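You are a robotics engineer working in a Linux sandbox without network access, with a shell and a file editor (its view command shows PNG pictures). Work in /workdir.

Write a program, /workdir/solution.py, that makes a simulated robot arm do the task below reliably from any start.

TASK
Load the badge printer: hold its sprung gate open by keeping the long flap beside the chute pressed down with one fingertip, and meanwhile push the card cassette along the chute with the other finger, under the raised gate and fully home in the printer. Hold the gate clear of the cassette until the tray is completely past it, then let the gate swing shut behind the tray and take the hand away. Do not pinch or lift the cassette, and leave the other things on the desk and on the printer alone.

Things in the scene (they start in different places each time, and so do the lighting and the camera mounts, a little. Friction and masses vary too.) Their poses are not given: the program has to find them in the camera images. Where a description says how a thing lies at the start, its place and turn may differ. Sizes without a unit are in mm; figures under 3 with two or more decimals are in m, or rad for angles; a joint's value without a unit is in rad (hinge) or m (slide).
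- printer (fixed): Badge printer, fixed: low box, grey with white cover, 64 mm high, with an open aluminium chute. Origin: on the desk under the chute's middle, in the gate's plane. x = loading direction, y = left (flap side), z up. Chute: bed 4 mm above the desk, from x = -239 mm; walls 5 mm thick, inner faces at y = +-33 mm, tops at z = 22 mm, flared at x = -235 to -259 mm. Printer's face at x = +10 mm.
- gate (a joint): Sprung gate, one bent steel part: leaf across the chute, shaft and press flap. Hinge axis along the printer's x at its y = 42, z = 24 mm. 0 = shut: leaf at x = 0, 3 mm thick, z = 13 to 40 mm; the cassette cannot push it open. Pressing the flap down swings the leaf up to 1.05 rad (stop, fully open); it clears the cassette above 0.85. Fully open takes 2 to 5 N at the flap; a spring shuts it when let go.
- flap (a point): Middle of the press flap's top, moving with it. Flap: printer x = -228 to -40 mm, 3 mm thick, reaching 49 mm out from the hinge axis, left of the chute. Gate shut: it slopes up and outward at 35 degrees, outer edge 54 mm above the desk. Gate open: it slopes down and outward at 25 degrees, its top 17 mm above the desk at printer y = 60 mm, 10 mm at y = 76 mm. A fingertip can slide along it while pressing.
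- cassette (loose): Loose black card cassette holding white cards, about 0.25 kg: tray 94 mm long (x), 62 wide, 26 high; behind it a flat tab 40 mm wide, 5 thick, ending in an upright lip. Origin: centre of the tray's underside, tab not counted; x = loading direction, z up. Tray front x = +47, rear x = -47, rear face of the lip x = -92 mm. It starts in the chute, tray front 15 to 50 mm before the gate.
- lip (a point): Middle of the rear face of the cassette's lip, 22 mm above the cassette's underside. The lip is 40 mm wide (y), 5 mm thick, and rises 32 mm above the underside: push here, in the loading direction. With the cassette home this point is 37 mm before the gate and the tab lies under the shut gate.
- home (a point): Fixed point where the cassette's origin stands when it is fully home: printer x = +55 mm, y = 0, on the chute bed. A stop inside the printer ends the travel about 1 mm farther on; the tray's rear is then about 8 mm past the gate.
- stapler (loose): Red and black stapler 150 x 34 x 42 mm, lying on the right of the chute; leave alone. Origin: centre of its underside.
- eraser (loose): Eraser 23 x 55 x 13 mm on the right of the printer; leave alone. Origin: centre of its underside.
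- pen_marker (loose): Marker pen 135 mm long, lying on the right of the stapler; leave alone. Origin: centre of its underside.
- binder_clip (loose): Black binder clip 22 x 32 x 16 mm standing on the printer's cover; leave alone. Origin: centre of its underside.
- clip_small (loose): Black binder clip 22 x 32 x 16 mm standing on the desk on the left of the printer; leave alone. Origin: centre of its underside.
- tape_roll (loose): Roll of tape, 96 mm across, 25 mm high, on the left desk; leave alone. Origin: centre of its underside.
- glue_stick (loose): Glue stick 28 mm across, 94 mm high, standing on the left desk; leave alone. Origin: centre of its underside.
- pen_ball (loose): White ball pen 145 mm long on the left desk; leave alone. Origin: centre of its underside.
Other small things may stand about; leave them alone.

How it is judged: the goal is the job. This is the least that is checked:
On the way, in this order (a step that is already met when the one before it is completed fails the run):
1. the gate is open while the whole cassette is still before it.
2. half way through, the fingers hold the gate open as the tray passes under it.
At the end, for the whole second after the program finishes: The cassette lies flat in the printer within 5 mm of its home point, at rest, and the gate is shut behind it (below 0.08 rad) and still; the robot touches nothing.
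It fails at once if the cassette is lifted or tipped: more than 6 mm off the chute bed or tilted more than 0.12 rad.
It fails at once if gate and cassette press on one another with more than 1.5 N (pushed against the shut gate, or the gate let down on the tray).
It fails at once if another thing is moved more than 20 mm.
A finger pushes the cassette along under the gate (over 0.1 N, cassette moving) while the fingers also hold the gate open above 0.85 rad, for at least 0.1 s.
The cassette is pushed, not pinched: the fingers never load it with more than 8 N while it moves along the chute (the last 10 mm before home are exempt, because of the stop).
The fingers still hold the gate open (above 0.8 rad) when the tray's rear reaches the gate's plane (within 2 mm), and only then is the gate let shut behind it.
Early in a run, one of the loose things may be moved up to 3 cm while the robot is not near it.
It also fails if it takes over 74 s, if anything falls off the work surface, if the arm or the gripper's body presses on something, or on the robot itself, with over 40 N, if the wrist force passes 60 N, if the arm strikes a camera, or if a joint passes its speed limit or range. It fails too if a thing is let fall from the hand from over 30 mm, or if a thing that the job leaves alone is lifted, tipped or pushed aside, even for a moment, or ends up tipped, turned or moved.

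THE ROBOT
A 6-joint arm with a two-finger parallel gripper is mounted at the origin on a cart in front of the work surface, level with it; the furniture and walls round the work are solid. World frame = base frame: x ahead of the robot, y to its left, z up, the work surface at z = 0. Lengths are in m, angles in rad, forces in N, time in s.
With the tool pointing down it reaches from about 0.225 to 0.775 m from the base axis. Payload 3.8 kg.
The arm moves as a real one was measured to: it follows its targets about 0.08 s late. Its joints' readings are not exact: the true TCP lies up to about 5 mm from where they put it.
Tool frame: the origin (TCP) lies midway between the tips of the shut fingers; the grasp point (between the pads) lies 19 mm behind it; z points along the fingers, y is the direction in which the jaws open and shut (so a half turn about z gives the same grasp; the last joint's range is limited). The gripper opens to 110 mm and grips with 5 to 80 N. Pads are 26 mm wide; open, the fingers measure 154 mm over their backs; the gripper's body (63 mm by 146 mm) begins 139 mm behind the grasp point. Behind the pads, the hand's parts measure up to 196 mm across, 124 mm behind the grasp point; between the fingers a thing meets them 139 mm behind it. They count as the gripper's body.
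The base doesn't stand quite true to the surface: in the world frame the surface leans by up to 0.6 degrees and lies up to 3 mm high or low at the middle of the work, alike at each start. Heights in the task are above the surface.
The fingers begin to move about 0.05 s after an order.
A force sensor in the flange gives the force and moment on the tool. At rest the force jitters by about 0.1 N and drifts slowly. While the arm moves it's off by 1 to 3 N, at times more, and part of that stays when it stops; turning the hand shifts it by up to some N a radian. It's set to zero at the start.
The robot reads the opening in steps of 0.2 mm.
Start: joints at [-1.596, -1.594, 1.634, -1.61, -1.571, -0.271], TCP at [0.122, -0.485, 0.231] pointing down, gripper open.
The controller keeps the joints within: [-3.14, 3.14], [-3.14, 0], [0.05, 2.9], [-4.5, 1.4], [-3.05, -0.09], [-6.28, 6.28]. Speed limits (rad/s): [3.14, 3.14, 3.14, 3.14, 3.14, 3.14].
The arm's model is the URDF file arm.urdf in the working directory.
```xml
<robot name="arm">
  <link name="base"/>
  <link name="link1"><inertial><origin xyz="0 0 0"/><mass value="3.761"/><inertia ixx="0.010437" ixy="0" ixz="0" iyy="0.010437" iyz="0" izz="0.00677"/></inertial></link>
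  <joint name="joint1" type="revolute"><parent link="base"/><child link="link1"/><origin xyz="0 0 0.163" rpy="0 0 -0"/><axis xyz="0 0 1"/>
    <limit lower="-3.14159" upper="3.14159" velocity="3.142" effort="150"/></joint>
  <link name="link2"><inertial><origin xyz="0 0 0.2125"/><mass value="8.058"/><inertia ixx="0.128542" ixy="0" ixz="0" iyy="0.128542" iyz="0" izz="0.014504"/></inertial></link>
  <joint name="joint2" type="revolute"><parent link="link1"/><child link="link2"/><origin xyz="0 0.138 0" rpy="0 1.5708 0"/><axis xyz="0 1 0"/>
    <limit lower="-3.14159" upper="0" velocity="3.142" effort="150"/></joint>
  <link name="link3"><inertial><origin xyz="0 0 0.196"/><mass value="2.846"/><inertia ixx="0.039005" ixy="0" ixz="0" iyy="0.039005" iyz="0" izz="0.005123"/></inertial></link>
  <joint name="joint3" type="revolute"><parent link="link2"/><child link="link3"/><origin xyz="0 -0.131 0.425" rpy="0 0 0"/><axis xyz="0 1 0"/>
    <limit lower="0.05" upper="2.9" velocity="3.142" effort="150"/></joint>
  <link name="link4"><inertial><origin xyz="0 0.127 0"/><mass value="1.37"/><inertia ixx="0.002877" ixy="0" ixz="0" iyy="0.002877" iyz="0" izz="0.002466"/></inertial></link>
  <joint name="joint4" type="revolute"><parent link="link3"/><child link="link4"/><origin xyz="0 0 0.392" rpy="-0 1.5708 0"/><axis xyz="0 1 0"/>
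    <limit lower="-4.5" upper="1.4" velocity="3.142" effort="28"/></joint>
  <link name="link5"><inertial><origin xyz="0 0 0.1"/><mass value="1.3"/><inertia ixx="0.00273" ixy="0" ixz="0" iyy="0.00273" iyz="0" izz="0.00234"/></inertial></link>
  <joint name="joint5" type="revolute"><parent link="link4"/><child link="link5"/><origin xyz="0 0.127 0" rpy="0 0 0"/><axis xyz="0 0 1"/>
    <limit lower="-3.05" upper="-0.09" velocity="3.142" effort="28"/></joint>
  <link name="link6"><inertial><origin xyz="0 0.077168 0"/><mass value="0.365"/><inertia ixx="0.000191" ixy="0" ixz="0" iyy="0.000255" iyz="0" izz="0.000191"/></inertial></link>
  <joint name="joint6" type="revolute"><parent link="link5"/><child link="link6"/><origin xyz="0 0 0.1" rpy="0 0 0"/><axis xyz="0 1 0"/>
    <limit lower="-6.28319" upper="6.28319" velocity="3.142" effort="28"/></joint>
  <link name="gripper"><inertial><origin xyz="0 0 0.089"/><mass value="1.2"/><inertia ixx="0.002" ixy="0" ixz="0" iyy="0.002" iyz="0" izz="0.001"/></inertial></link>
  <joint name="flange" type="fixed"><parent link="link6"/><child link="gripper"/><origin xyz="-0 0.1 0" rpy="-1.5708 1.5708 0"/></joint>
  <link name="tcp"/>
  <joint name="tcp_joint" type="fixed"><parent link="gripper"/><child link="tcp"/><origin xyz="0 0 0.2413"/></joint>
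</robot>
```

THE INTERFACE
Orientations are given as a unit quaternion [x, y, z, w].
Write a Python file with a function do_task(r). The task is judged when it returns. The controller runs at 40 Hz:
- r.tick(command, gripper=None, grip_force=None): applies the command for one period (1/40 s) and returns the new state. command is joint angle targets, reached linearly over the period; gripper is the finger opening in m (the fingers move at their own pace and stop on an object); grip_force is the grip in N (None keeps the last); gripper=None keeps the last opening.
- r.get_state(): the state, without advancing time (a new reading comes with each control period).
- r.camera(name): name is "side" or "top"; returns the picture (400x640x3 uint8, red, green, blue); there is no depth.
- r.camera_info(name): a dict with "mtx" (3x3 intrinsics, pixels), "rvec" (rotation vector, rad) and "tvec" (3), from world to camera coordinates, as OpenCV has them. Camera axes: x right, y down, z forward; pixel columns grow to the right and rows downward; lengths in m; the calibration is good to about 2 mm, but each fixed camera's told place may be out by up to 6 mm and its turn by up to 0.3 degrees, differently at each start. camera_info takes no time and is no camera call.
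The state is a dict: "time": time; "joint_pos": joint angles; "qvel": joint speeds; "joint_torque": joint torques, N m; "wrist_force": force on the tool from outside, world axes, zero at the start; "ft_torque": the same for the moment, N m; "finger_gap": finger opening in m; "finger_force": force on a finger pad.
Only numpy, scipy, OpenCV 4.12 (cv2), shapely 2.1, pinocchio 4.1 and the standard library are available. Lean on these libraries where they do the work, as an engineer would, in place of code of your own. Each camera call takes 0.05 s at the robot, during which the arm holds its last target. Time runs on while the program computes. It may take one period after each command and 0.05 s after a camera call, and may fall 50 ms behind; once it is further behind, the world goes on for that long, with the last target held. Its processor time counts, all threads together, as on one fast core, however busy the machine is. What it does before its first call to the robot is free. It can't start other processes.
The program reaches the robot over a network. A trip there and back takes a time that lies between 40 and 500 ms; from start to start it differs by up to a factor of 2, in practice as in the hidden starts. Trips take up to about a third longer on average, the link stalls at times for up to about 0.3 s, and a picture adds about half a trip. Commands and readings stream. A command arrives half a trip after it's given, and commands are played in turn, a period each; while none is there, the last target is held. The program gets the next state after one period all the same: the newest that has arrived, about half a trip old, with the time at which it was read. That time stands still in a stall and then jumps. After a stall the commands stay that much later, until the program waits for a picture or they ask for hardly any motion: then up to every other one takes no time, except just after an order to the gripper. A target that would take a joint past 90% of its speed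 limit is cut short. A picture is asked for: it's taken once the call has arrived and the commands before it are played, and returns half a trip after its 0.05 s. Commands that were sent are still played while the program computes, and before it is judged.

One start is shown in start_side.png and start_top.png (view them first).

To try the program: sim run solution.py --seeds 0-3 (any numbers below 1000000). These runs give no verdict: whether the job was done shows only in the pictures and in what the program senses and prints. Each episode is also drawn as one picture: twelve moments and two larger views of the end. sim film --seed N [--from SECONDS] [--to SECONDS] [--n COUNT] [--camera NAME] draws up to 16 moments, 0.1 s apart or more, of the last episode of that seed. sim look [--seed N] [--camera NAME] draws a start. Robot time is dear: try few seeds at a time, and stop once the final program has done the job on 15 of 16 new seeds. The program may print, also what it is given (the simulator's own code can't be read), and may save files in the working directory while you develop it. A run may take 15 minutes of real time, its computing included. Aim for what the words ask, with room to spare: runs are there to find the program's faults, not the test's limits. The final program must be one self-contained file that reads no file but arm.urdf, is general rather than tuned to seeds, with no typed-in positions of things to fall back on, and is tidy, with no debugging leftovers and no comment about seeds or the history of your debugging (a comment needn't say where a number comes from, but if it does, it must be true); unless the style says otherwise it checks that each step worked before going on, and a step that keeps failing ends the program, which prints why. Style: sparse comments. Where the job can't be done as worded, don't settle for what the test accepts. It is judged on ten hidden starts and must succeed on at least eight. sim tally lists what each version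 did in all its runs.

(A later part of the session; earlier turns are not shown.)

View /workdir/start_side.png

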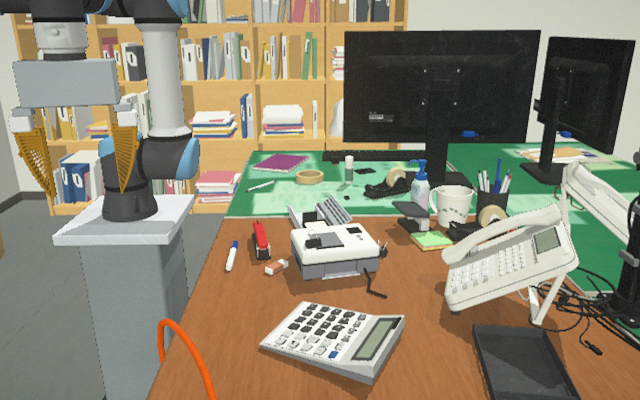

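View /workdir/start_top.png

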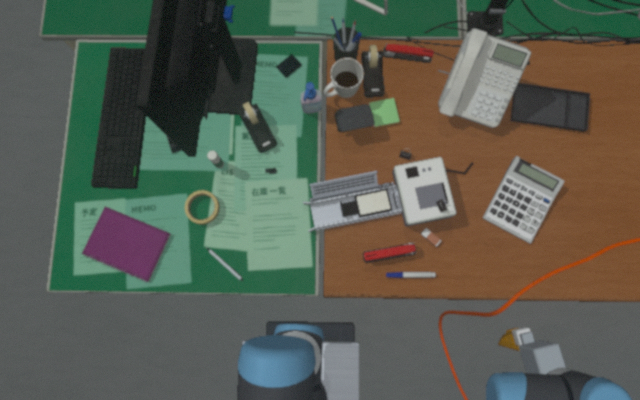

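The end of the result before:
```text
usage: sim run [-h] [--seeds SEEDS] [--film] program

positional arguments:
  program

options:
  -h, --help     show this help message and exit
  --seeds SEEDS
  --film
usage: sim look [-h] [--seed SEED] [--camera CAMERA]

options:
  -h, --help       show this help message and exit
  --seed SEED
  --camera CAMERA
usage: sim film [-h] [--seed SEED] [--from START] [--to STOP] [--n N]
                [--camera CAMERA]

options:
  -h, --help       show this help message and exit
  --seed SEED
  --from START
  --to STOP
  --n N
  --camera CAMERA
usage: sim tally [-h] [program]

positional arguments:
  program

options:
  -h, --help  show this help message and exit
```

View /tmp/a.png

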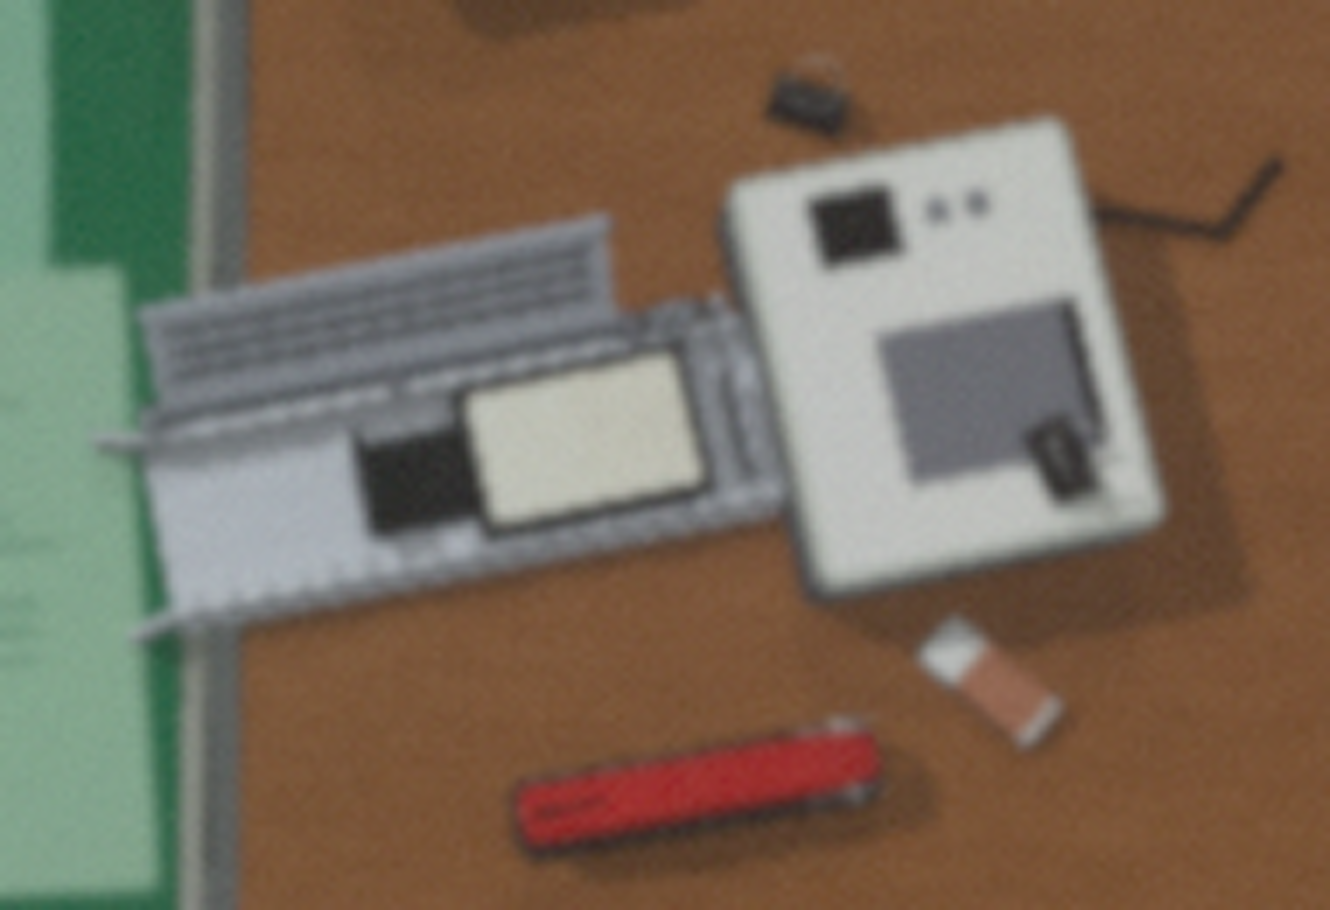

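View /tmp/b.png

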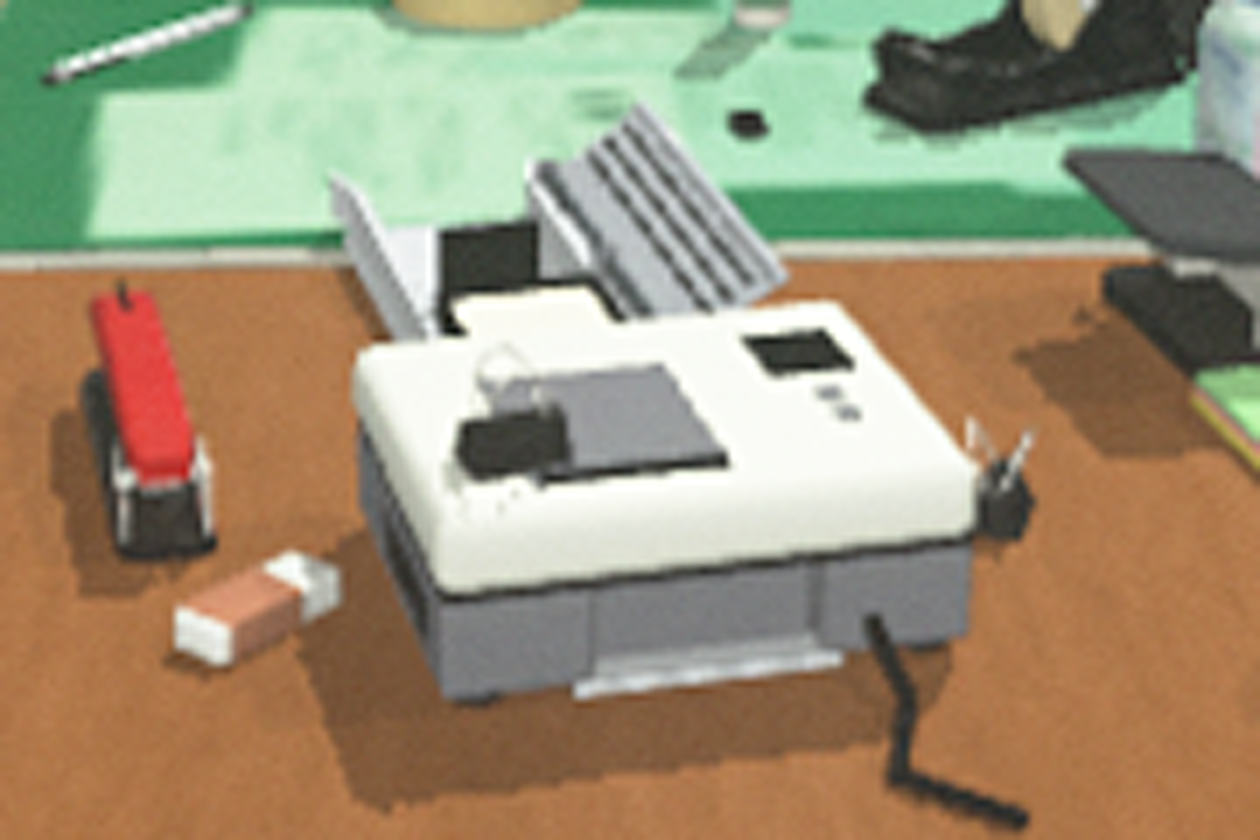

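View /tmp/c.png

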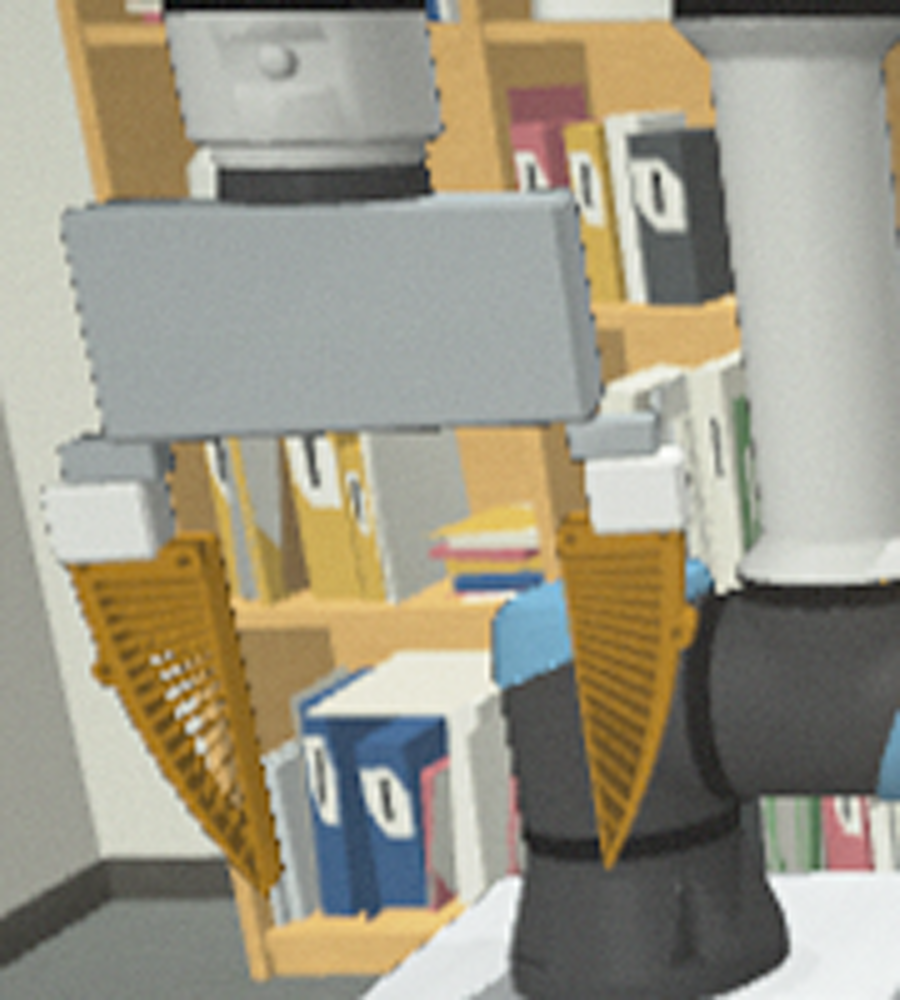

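```bash
cd /workdir; for s in 0 1 2 3 4 5; do sim look --seed $s; done; ls -la pics
```

```text
picture: /workdir/pics/look_1.png
picture: /workdir/pics/look_2.png
picture: /workdir/pics/look_3.png
picture: /workdir/pics/look_4.png
picture: /workdir/pics/look_5.png
picture: /workdir/pics/look_6.png
total 2692
drwxr-xr-x 2 agent agent   4096 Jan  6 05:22 .
drwxr-xr-x 3 agent agent   4096 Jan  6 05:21 ..
-rw-r--r-- 1 agent agent 449559 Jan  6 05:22 look_1.png
-rw-r--r-- 1 agent agent 456696 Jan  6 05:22 look_2.png
-rw-r--r-- 1 agent agent 457554 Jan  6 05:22 look_3.png
-rw-r--r-- 1 agent agent 456309 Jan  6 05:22 look_4.png
-rw-r--r-- 1 agent agent 451108 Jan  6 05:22 look_5.png
-rw-r--r-- 1 agent agent 465966 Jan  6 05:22 look_6.png
```

```bash
cd /workdir; for s in 0 1 2 3 4 5 6 7 8 9 10 11; do sim look --seed $s --camera top; done; python -c "
import cv2,numpy as np
ims=[cv2.imread(f'pics/look_{i}.png') for i in range(1,19)]
print([i.shape for i in ims])
cv2.imwrite('/tmp/a.png',np.vstack([np.hstack(ims[i:i+2]) for i in (0,2,4)]))
t=[cv2.resize(i[90:310,240:520],None,fx=2,fy=2) for i in ims[6:]]
cv2.imwrite('/tmp/b.png',np.vstack([np.hstack(t[i:i+3]) for i in (0,3,6,9)]))
"
```

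View /tmp/a.png

View /tmp/b.png

```text
picture: /workdir/pics/look_7.png
picture: /workdir/pics/look_8.png
picture: /workdir/pics/look_9.png
picture: /workdir/pics/look_10.png
picture: /workdir/pics/look_11.png
picture: /workdir/pics/look_12.png
picture: /workdir/pics/look_13.png
picture: /workdir/pics/look_14.png
picture: /workdir/pics/look_15.png
picture: /workdir/pics/look_16.png
picture: /workdir/pics/look_17.png
picture: /workdir/pics/look_18.png
[(400, 640, 3), (400, 640, 3), (400, 640, 3), (400, 640, 3), (400, 640, 3), (400, 640, 3), (400, 640, 3), (400, 640, 3), (400, 640, 3), (400, 640, 3), (400, 640, 3), (400, 640, 3), (400, 640, 3), (400, 640, 3), (400, 640, 3), (400, 640, 3), (400, 640, 3), (400, 640, 3)]
```

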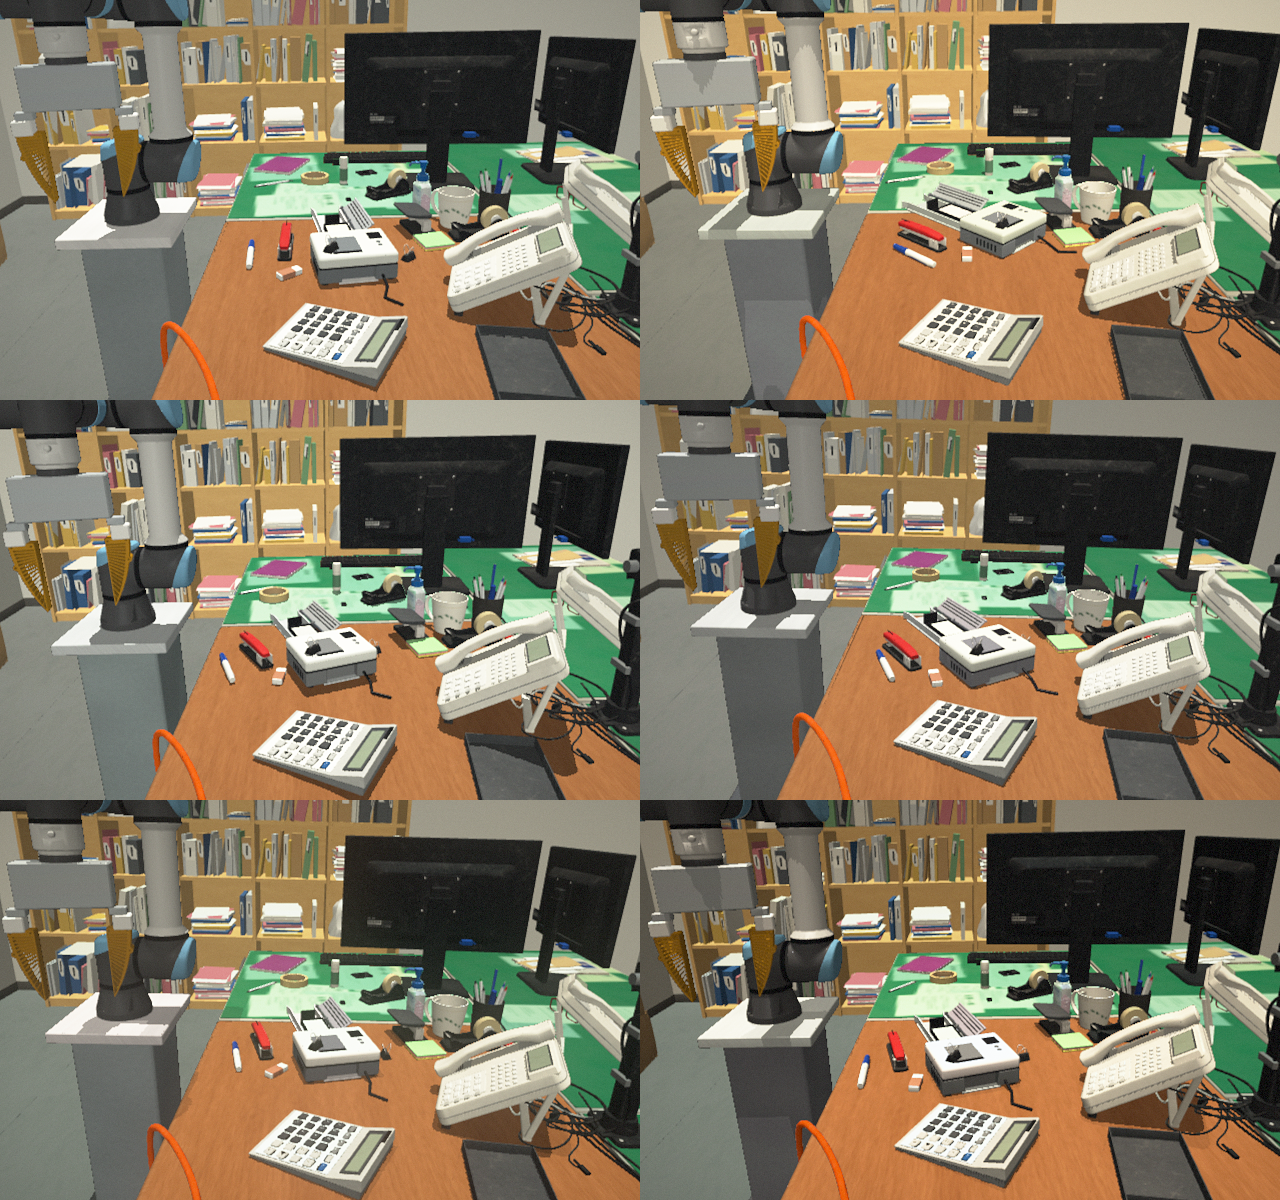

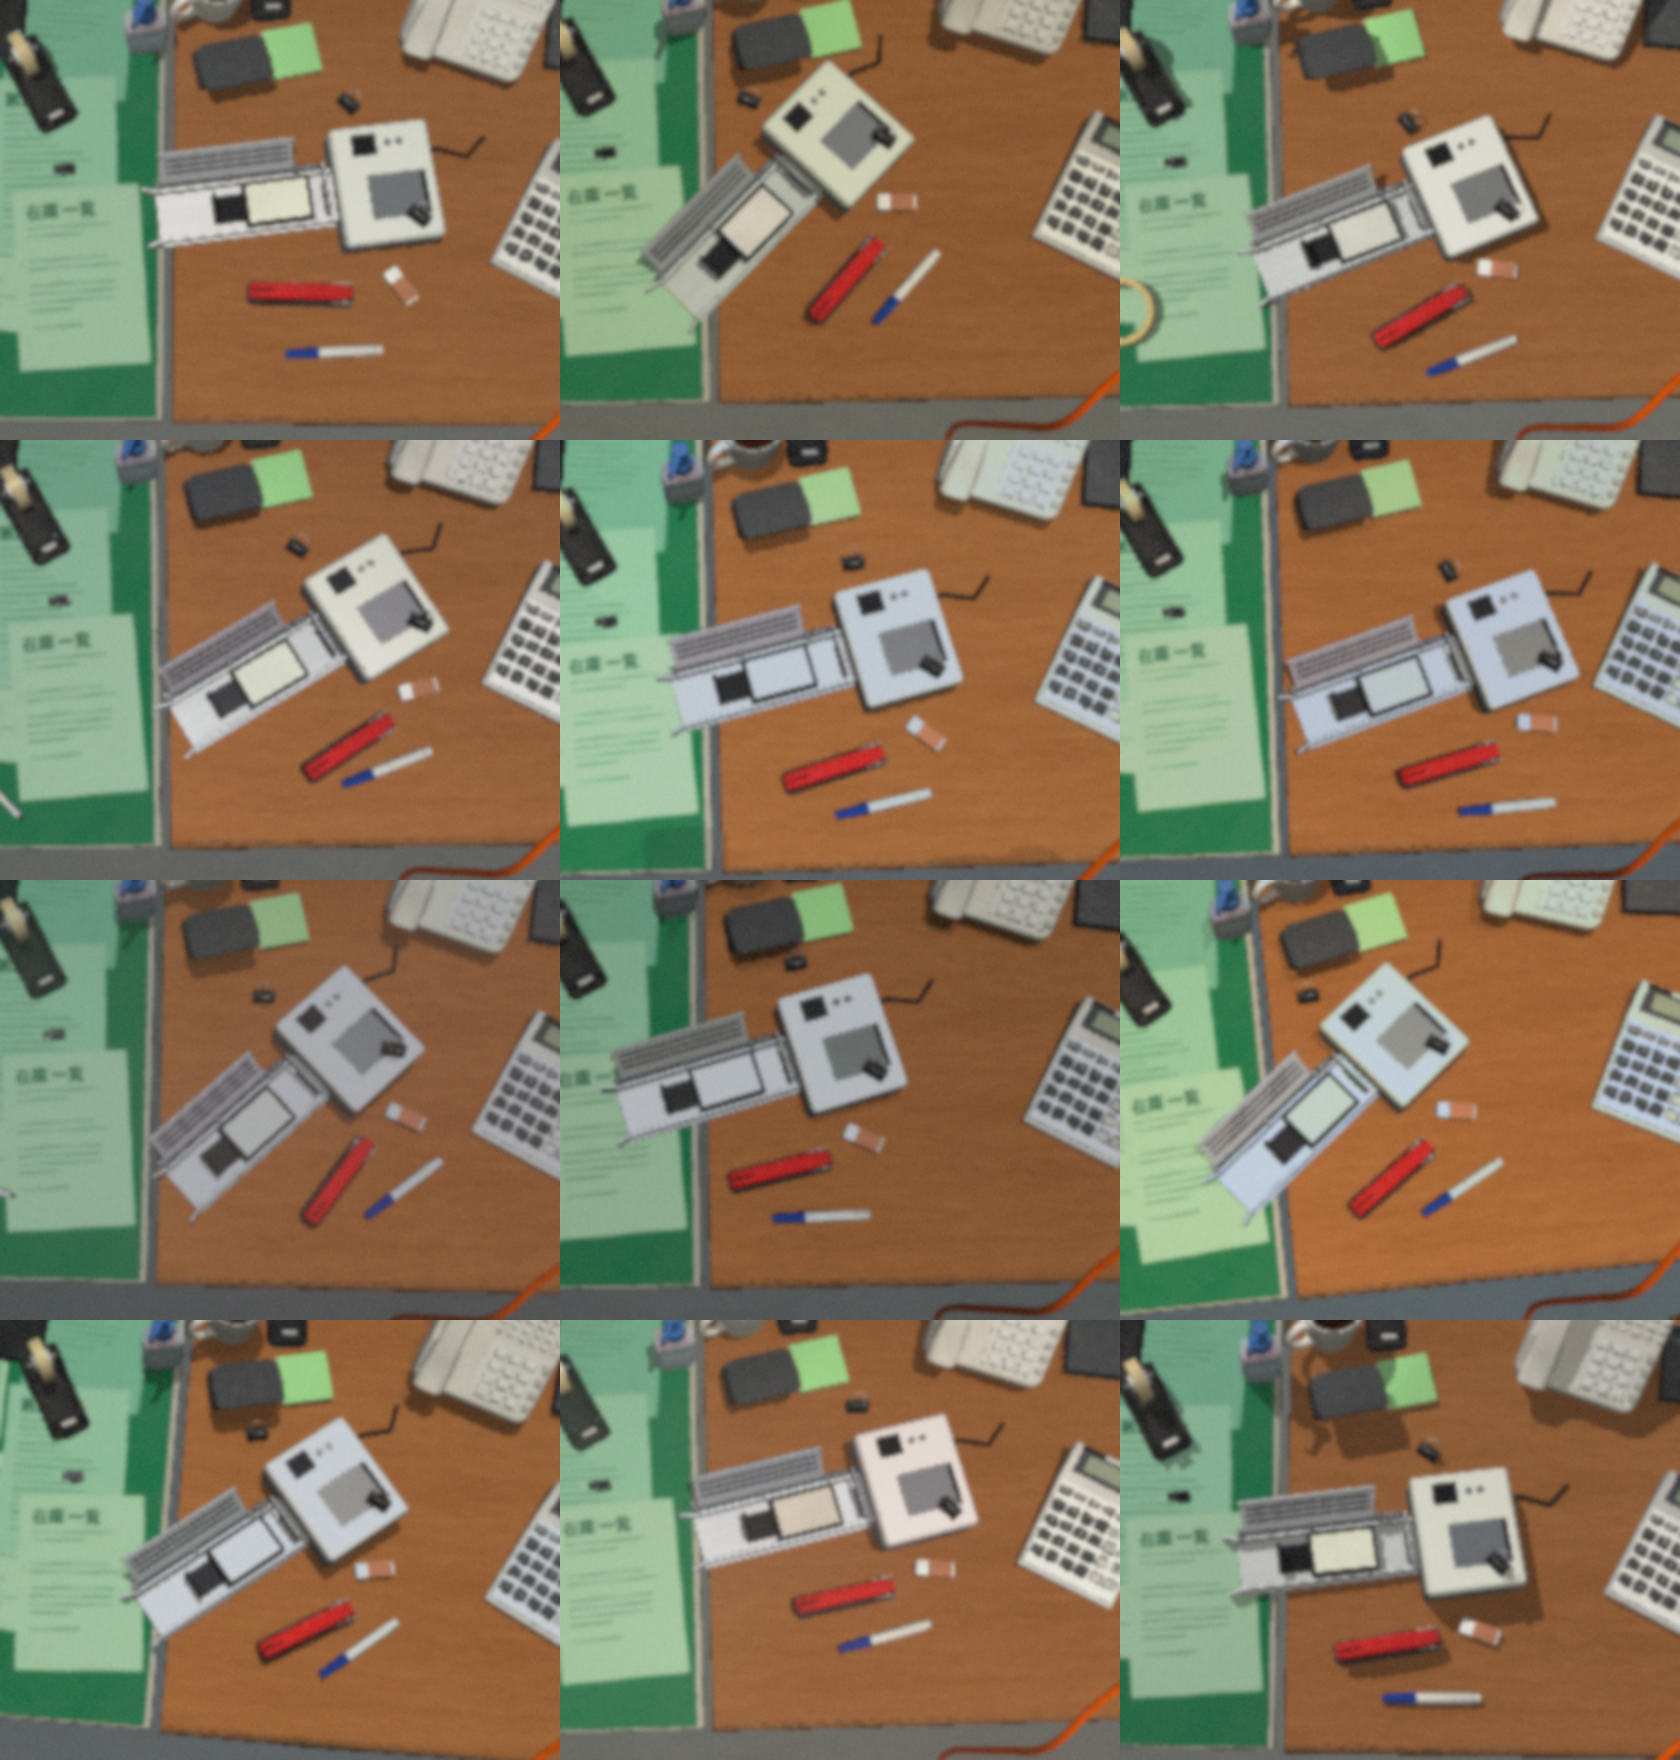

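```bash
cd /workdir; mkdir -p dev data; cat > dev/grab.py <<'E'
import numpy as np, pickle, glob
def do_task(r):
    d={}
    t0=r.get_state()['time']
    for n in ('top','side'):
        d[n]=r.camera(n); d[n+'_info']=r.camera_info(n)
    s=r.get_state(); d['state']=s
    s=r.tick(s['joint_pos'])
    print(t0,s['time'])
    k=len(glob.glob('data/g*.pkl'))
    pickle.dump(d,open(f'data/g{k:02d}.pkl','wb'))
    if k==0: print(d['top_info'],d['side_info'],s)
E
time sim run dev/grab.py --seeds 0-0; ls data
```

```text
seed 0: ran (1.8 s)
  peaks (forces smoothed over 0.04 s; joint_speed as a share of its limit): {'wrist_N': 0.02, 'joint_speed': 0.0}
  printed:
    0.0 0.3917
    {'mtx': array([[483.21314477,   0.        , 321.53571689],
           [  0.        , 483.21314477, 203.60600569],
           [  0.        ,   0.        ,   1.        ]]), 'rvec': array([ 2.12914696, -2.1219316 ,  0.21091396]), 'tvec': array([-0.04839031,  0.53940166,  1.28211629])} {'mtx': array([[484.37876446,   0.        , 311.77927393],
           [  0.        , 484.37876446, 196.03719065],
           [  0.        ,   0.        ,   1.        ]]), 'rvec': array([ 1.9079921 , -0.02889295, -0.01346947]), 'tvec': array([-0.5164243 ,  0.06003933,  1.39645935])} {'time': 0.3917, 'joint_pos': array([-1.596288, -1.594308,  1.633812, -1.610304, -1.5708  , -0.271296]), 'qvel': array([ 0.0002051 ,  0.00050466,  0.0004735 , -0.00076777, -0.00032158,
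           -0.00064989]), 'joint_torque': array([ 1.45135300e-01, -2.39523146e+01, -2.45293376e+01, -2.79076506e+00,
           -1.44389613e-03,  1.02329468e-02]), 'wrist_force': array([ 0.04228391,  0.02304741, -0.01574262]), 'ft_torque': array([0.00426437, 0.00520491, 0.00920892]), 'finger_force': 0.0, 'finger_gap': 0.110556}
seed 0 drawn, picture: /workdir/pics/film_1_0.png
1 run
g00.pkl

real	0m6.904s
user	0m0.027s
sys	0m0.004s
```

```bash
cd /workdir; time sim run dev/grab.py --seeds 1-15 | grep -A1 printed | grep -v -e printed -e '--'; python -c "
import pickle,cv2,numpy as np,glob
np.set_printoptions(precision=3,suppress=True)
for f in sorted(glob.glob('data/g*')):
    d=pickle.load(open(f,'rb'))
    for n in ('top','side'):
        i=d[n+'_info'];R=cv2.Rodrigues(i['rvec'])[0];print(n,-R.T@i['tvec'],R[2],i['mtx'][0,0].round(1),end='  ')
    print()
"
```

```text
    0.0 0.3583
    0.0 0.4583
    0.0 0.3583
    0.0 0.3833
    0.0 0.4833
    0.0 0.3
    0.0 0.4333
    0.0 0.3667
    0.0 0.3833
    0.0 0.3333
    0.0 0.35
    0.0 0.3
    0.0 0.3083
    0.0 0.4
    0.0 0.3083
top [ 0.288 -0.036  1.361] [ 0.189 -0.008 -0.982] 483.2  side [ 0.511 -1.305  0.507] [ 0.005  0.944 -0.331] 484.4  
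top [ 0.274 -0.054  1.386] [ 0.184 -0.003 -0.983] 483.2  side [ 0.534 -1.305  0.525] [ 0.     0.944 -0.33 ] 484.4  
top [ 0.289 -0.055  1.381] [ 0.171 -0.003 -0.985] 483.2  side [ 0.511 -1.307  0.522] [ 0.016  0.937 -0.349] 484.4  
top [ 0.288 -0.047  1.357] [ 0.164 -0.013 -0.986] 483.2  side [ 0.529 -1.3    0.53 ] [-0.008  0.932 -0.363] 484.4  
top [ 0.29  -0.049  1.353] [ 0.19  -0.015 -0.982] 483.2  side [ 0.518 -1.298  0.53 ] [ 0.011  0.939 -0.343] 484.4  
top [ 0.265 -0.048  1.383] [ 0.196 -0.01  -0.981] 483.2  side [ 0.54  -1.31   0.516] [-0.018  0.943 -0.333] 484.4  
top [ 0.272 -0.067  1.384] [ 0.18  -0.001 -0.984] 483.2  side [ 0.514 -1.31   0.531] [ 0.008  0.938 -0.346] 484.4  
top [ 0.263 -0.042  1.375] [ 0.199 -0.021 -0.98 ] 483.2  side [ 0.54  -1.297  0.524] [ 0.004  0.934 -0.357] 484.4  
top [ 0.289 -0.038  1.353] [ 0.172 -0.033 -0.985] 483.2  side [ 0.513 -1.324  0.501] [ 0.003  0.947 -0.321] 484.4  
top [ 0.262 -0.053  1.381] [ 0.199  0.007 -0.98 ] 483.2  side [ 0.53  -1.325  0.514] [ 0.001  0.944 -0.331] 484.4  
top [ 0.277 -0.052  1.387] [ 0.182 -0.02  -0.983] 483.2  side [ 0.526 -1.285  0.506] [-0.009  0.945 -0.327] 484.4  
top [ 0.265 -0.05   1.355] [ 0.205 -0.005 -0.979] 483.2  side [ 0.516 -1.307  0.512] [ 0.002  0.948 -0.319] 484.4  
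top [ 0.269 -0.056  1.386] [ 0.191 -0.007 -0.982] 483.2  side [ 0.534 -1.316  0.526] [-0.002  0.943 -0.333] 484.4  
top [ 0.288 -0.062  1.363] [ 0.169  0.008 -0.986] 483.2  side [ 0.538 -1.323  0.511] [ 0.001  0.947 -0.32 ] 484.4  
top [ 0.264 -0.053  1.355] [ 0.208 -0.    -0.978] 483.2  side [ 0.544 -1.291  0.511] [-0.011  0.94  -0.341] 484.4  
top [ 0.268 -0.064  1.354] [ 0.194  0.01  -0.981] 483.2  side [ 0.544 -1.322  0.524] [-0.005  0.944 -0.331] 484.4  

real	0m53.330s
user	0m0.031s
sys	0m0.004s
```

```bash
cd /workdir; cat > dev/v0.py <<'E'
import pickle,cv2,numpy as np,glob
from scipy.optimize import minimize
def proj(P,i):
    R=cv2.Rodrigues(i['rvec'])[0];c=P@R.T+i['tvec'];u=c@i['mtx'].T;return u[...,:2]/u[...,2:]
def rect(img,i,pose,z,xs,ys):
    X,Y=np.meshgrid(xs,ys);c,s=np.cos(pose[2]),np.sin(pose[2])
    P=np.stack([pose[0]+c*X-s*Y,pose[1]+s*X+c*Y,0*X+z],-1);u=proj(P,i).astype(np.float32)
    return cv2.remap(img,u[...,0],u[...,1],cv2.INTER_CUBIC)
if __name__=='__main__':
  D=[pickle.load(open(f,'rb')) for f in sorted(glob.glob('data/g*'))]
  out=[];poses=[]
  for d in D:
    xs=np.arange(.3,.75,.001);ys=np.arange(-.37,.1,.001)
    o=rect(d['top'],d['top_info'],(0,0,0),.062,xs,ys)
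    b=o[...,2].astype(float);m=(b>0.6*np.percentile(b,95)).astype(np.uint8)
    m=cv2.morphologyEx(m,cv2.MORPH_OPEN,np.ones((9,9)))
    cs=cv2.findContours(m,cv2.RETR_EXTERNAL,cv2.CHAIN_APPROX_NONE)[0]
    rs=[cv2.minAreaRect(c) for c in cs if cv2.contourArea(c)>10000]
    print([(np.round(r[0]),np.round(r[1]),round(r[2],1)) for r in rs])
    out.append(cv2.resize(o[::-1,:,::-1],None,fx=.8,fy=.8))
  cv2.imwrite('/tmp/a.png',np.vstack([np.hstack(out[i:i+4]) for i in (0,4,8,12)]))
E
python dev/v0.py
```

View /tmp/a.png

```text
[(array([248., 406.]), array([127., 402.]), 90.0), (array([288., 165.]), array([171., 348.]), 5.7)]
[(array([248., 349.]), array([240., 402.]), 90.0), (array([276.,  50.]), array([170., 141.]), 19.6)]
[(array([246., 402.]), array([133., 407.]), 90.0), (array([197., 183.]), array([ 94., 251.]), 27.6), (array([302.,  15.]), array([169., 132.]), 30.3)]
[(array([244., 362.]), array([214., 410.]), 90.0), (array([335., 146.]), array([168., 138.]), 45.0)]
[(array([244., 298.]), array([343., 411.]), 90.0), (array([277.,  61.]), array([168., 138.]), 13.4)]
[(array([245., 405.]), array([128., 408.]), 90.0), (array([189., 175.]), array([ 85., 244.]), 17.7)]
[(array([245., 403.]), array([132., 408.]), 90.0), (array([148., 246.]), array([167., 296.]), 90.0), (array([322.,  41.]), array([170., 140.]), 43.1)]
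[(array([245., 319.]), array([408., 299.]), -0.0), (array([322., 134.]), array([167., 138.]), 38.7)]
[(array([247., 328.]), array([282., 404.]), 90.0), (array([306., 124.]), array([169., 139.]), 16.2)]
[(array([249., 348.]), array([241., 400.]), 90.0), (array([337.,  91.]), array([167., 137.]), 38.0)]
[(array([246., 406.]), array([126., 406.]), 90.0), (array([255., 216.]), array([ 96., 264.]), 14.0), (array([310.,  33.]), array([170., 104.]), 12.8)]
[(array([242., 370.]), array([199., 415.]), 90.0), (array([266.,  63.]), array([169., 141.]), 8.2)]
[(array([246., 326.]), array([285., 406.]), 90.0), (array([288., 121.]), array([168., 138.]), 14.0)]
[(array([248., 323.]), array([292., 402.]), 90.0), (array([275., 116.]), array([169., 139.]), 17.4)]
[(array([247., 407.]), array([123., 405.]), 90.0), (array([310.,  63.]), array([168., 139.]), 41.7)]
[(array([224., 292.]), array([354., 449.]), 90.0), (array([233.,  51.]), array([169., 128.]), 8.7)]
```

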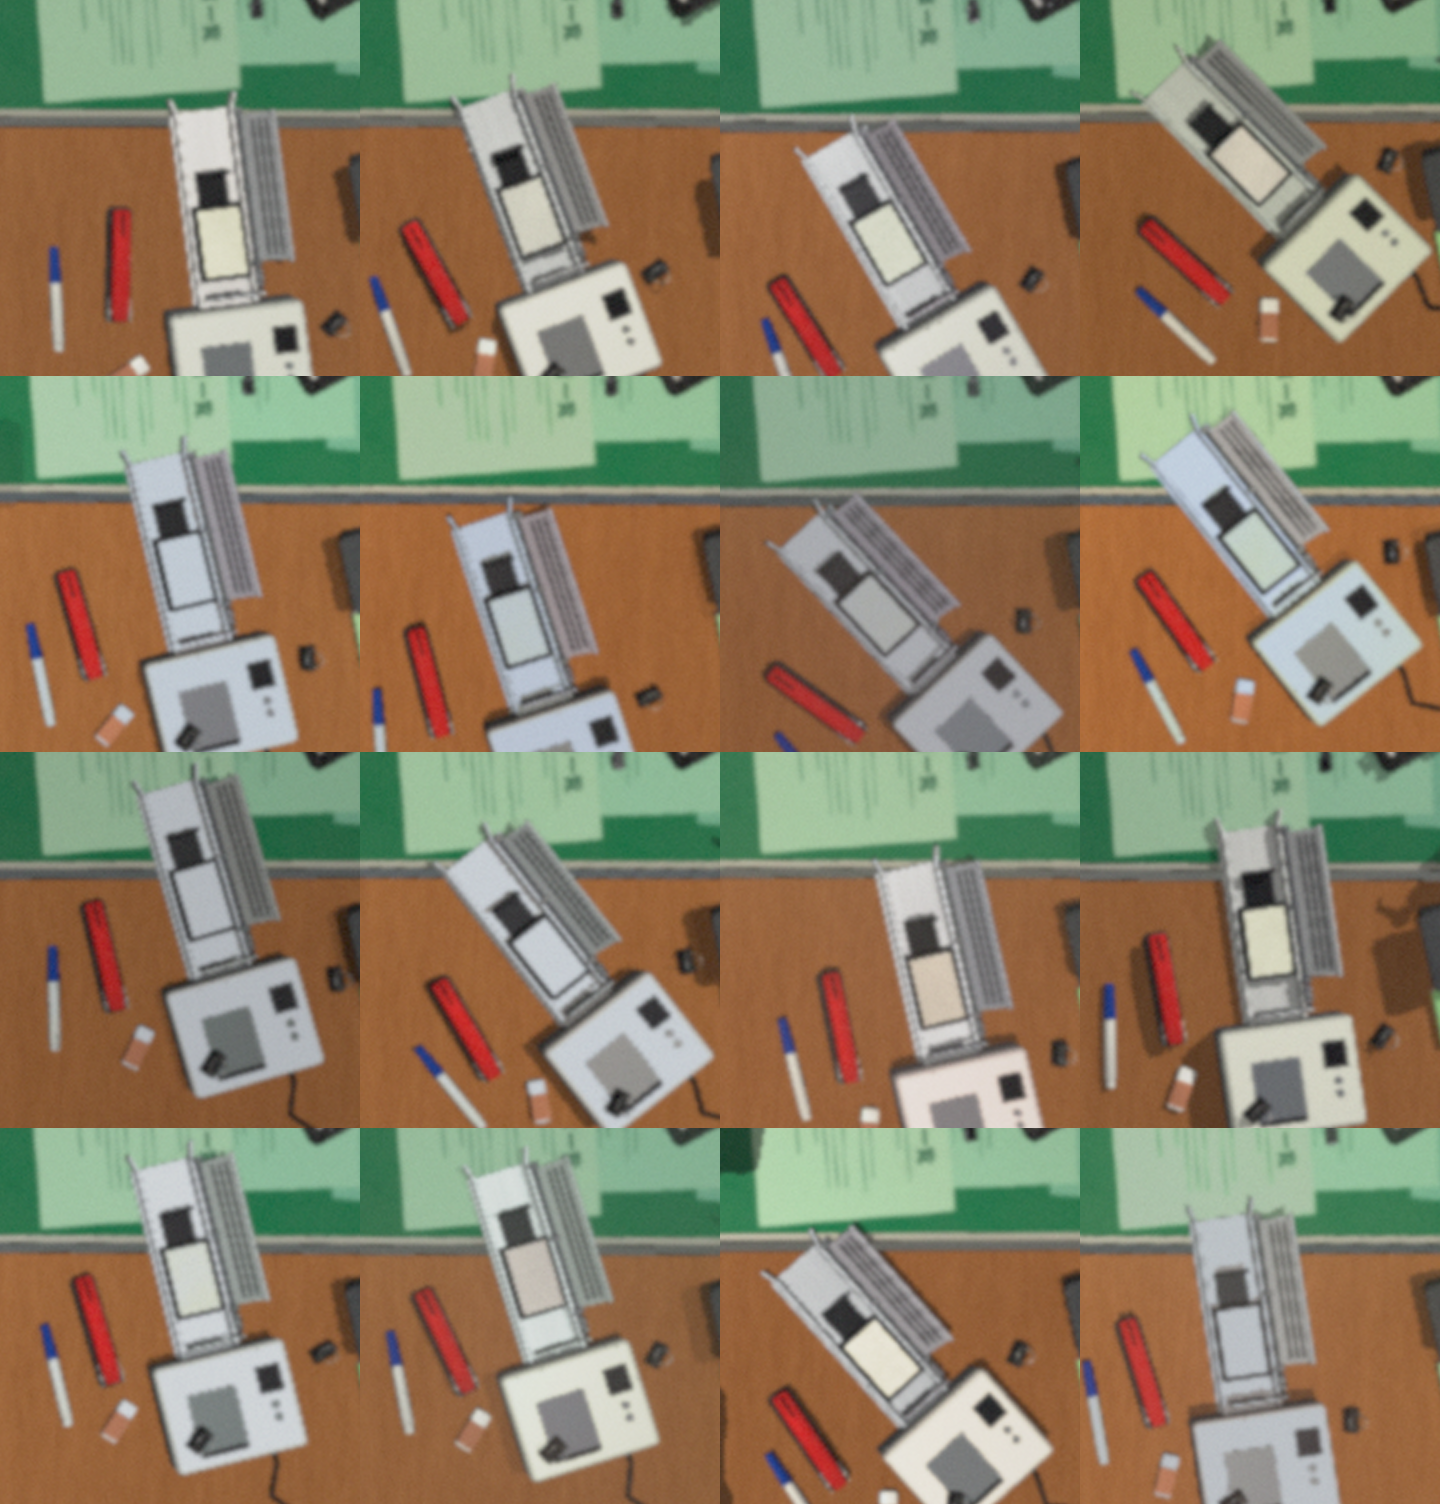

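```bash
cd /workdir; cat > dev/v1.py <<'E'
import pickle,cv2,numpy as np,glob,time,sys
sys.path.insert(0,'dev')
from v0 import proj,rect
from scipy.optimize import least_squares
from scipy.ndimage import map_coordinates,gaussian_filter1d
PATCH=[(-60,190,-95,125,.25),(-230,0,-60,105,.25),(-239,10,-38,42,.8),(-228,-40,42,82,.55),(10,148,-68,100,1.),(38,68,58,86,.1),(55,125,-32,32,.55),(-165,-130,-20,20,.1)]
def coarse(img,info):
    res=.005;xs=np.arange(.15,.95,res);ys=np.arange(-.65,.45,res)
    o=rect(img,info,(0,0,0),.045,xs,ys)[...,2].astype(np.float32)
    n=46;g=np.arange(-n,n+1)*res*1e3;X,Y=np.meshgrid(g,g);best=(-1,)
    for yaw in np.radians(np.arange(0,360,4)):
        c,s=np.cos(yaw),np.sin(yaw);x=c*X+s*Y-40;y=-s*X+c*Y
        t=np.zeros_like(X,np.float32)
        for a,b,e,f,v in PATCH:t[(x>a)&(x<b)&(y>e)&(y<f)]=v
        m=cv2.matchTemplate(o,t,cv2.TM_CCOEFF_NORMED,mask=(t>0).astype(np.float32))
        _,v,_,l=cv2.minMaxLoc(np.nan_to_num(m,posinf=0))
        if v>best[0]:best=(v,xs[l[0]+n]+.04*c,ys[l[1]+n]+.04*s,yaw)
    return best
# a, b, sign along left normal
def box(x0,x1,y0,y1,z,s):return [((x0+6,y0,z),(x1-6,y0,z),s),((x1,y0+6,z),(x1,y1-6,z),s),((x1-6,y1,z),(x0+6,y1,z),s),((x0,y1-6,z),(x0,y0+6,z),s)]
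EDGES=box(10,148,-68,100,60,1)+[((-45,81.5,54),(-220,81.5,54),1),((-200,-38,15),(0,-38,15),1),((-40,52,33),(-40,78,51),1)]
def toW(p,P):
    c,s=np.cos(p[2]),np.sin(p[2]);return np.stack([p[0]+c*P[...,0]-s*P[...,1],p[1]+s*P[...,0]+c*P[...,1],P[...,2]],-1)
def fine(img,info,p,EDGES=EDGES):
    b=img[...,2].astype(float);P=[];N=[];I=[]
    for k,(a,e,s) in enumerate(EDGES):
        a,e=np.array(a)/1e3,np.array(e)/1e3;L=np.linalg.norm(e-a);d=(e-a)[:2];d/=np.linalg.norm(d)
        for t in np.linspace(0,1,int(L/.005)):P.append(a+t*(e-a));N.append(s*np.array([-d[1],d[0],0]));I.append(k)
    P,N,I=map(np.array,(P,N,I));p=np.array(p)
    for w in(.014,.007,.005):
        t=np.arange(-w,w,.00025);Q=toW(p,P[:,None]+t[:,None]*N[:,None]);u=proj(Q,info)
        v=map_coordinates(b,[u[...,1],u[...,0]],order=3);g=gaussian_filter1d(v,5,axis=1,order=1,mode='nearest')
        H=Q[np.arange(len(P)),g.argmax(1)]
        f=lambda p:np.sum((H-toW(p,P))*toW((0,0,p[2]),N),1)*1e3
        p=least_squares(f,p,loss='cauchy',f_scale=1).x
    r=f(p);return p,[np.median(r[I==k]) for k in range(len(EDGES))],np.mean(abs(r)<1.5)
if __name__=='__main__':
  np.set_printoptions(precision=3,suppress=True,linewidth=160)
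  D=[pickle.load(open(f,'rb')) for f in sorted(glob.glob('data/g*'))];ps=[];rs=[]
  for d in D:
    t=time.time();c=coarse(d['top'],d['top_info']);t=time.time()-t
    p,r,q=fine(d['top'],d['top_info'],c[1:]);print(round(t,2),np.array(c),p,np.round(r,1),round(q,2));ps.append(p);rs.append(r)
  print(np.mean(rs,0),np.std(rs,0))
  pickle.dump(ps,open('data/ps.pk','wb'))
  xs=np.arange(-.28,.18,.00033333);ys=np.arange(.12,-.09,-.00033333);out=[]
  for z in(.022,.064):
    o=np.mean([rect(d['top'],d['top_info'],p,z,xs,ys) for d,p in zip(D,ps)],0).astype(np.uint8)[...,::-1].copy()
    for x in range(-280,180,20):cv2.line(o,((x+280)*3,0),((x+280)*3,12),(0,255,255));cv2.putText(o,str(x),((x+280)*3-10,25),0,.4,(0,255,255))
    for y in range(-80,120,20):cv2.line(o,(0,(120-y)*3),(12,(120-y)*3),(0,255,255));cv2.putText(o,str(y),(14,(120-y)*3+4),0,.4,(0,255,255))
    out.append(o)
  cv2.imwrite('/tmp/a.png',np.vstack(out))
E
OMP_NUM_THREADS=1 python dev/v1.py
```

View /tmp/a.png

```text
0.5 [ 0.841  0.584 -0.285  4.817] [ 0.581 -0.278  4.813] [-1.4  0.2 -0.   0.5  3.4  2.4  2.4] 0.45
0.56 [ 0.84   0.537 -0.253  5.027] [ 0.54  -0.251  5.012] [-2.5 -0.6  1.8 -0.9 -2.6  1.2  3.6] 0.41
0.46 [ 0.8    0.555 -0.3    5.236] [ 0.554 -0.296  5.21 ] [-1.1 -0.   0.9 -0.  -4.5  2.4  2.4] 0.42
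0.46 [ 0.774  0.572 -0.18   5.445] [ 0.571 -0.177  5.461] [-1.1  0.7  1.6  0.8 -4.9  1.8  2.9] 0.44
0.46 [ 0.813  0.55  -0.239  4.957] [ 0.547 -0.236  4.916] [-0.7  0.6  0.9  0.9 -4.6  1.9  2.1] 0.51
0.53 [ 0.8    0.522 -0.318  5.027] [ 0.523 -0.313  4.996] [-1.  -0.   0.9  0.8 -4.1  2.   1.6] 0.44
0.47 [ 0.787  0.562 -0.285  5.445] [ 0.561 -0.279  5.422] [-1.6 -0.1  1.4  0.3 -3.7  1.8  2.6] 0.37
0.46 [ 0.803  0.57  -0.187  5.376] [ 0.563 -0.182  5.352] [-0.4  0.3  0.5  0.9 -5.7  2.4  2. ] 0.49
0.47 [ 0.817  0.575 -0.174  4.957] [ 0.573 -0.174  4.959] [-1.5  0.   0.5  0.2 -5.2  1.1  2.1] 0.44
0.53 [ 0.806  0.585 -0.232  5.376] [ 0.577 -0.226  5.369] [-0.3  0.2  0.5  0.5  0.   3.7  1.7] 0.76
0.53 [ 0.838  0.587 -0.284  4.887] [ 0.585 -0.281  4.904] [-1.   0.3  0.5  1.2  3.2  2.3  2.5] 0.46
0.53 [ 0.821  0.544 -0.235  4.817] [ 0.543 -0.232  4.823] [-0.4  0.1  1.2 -0.  -5.2  1.5  1.5] 0.49
0.46 [ 0.829  0.56  -0.179  4.957] [ 0.557 -0.176  4.921] [-1.1  0.6  1.1  1.5 -4.6  1.5  2. ] 0.39
0.5 [ 0.792  0.542 -0.188  5.027] [ 0.537 -0.184  5.009] [-0.5  0.2  0.   0.7 -0.1  3.8  1.3] 0.78
0.47 [ 0.832  0.555 -0.262  5.376] [ 0.549 -0.256  5.401] [-1.7 -0.3  0.9 -0.2 -3.6  1.9  2.2] 0.39
0.51 [ 0.817  0.509 -0.25   4.817] [ 0.509 -0.249  4.835] [-0.8  0.4  0.8  1.1  3.6  2.2  2.4] 0.44
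[-1.072  0.181  0.842  0.515 -2.418  2.118  2.212] [0.573 0.33  0.487 0.589 3.219 0.728 0.545]
```

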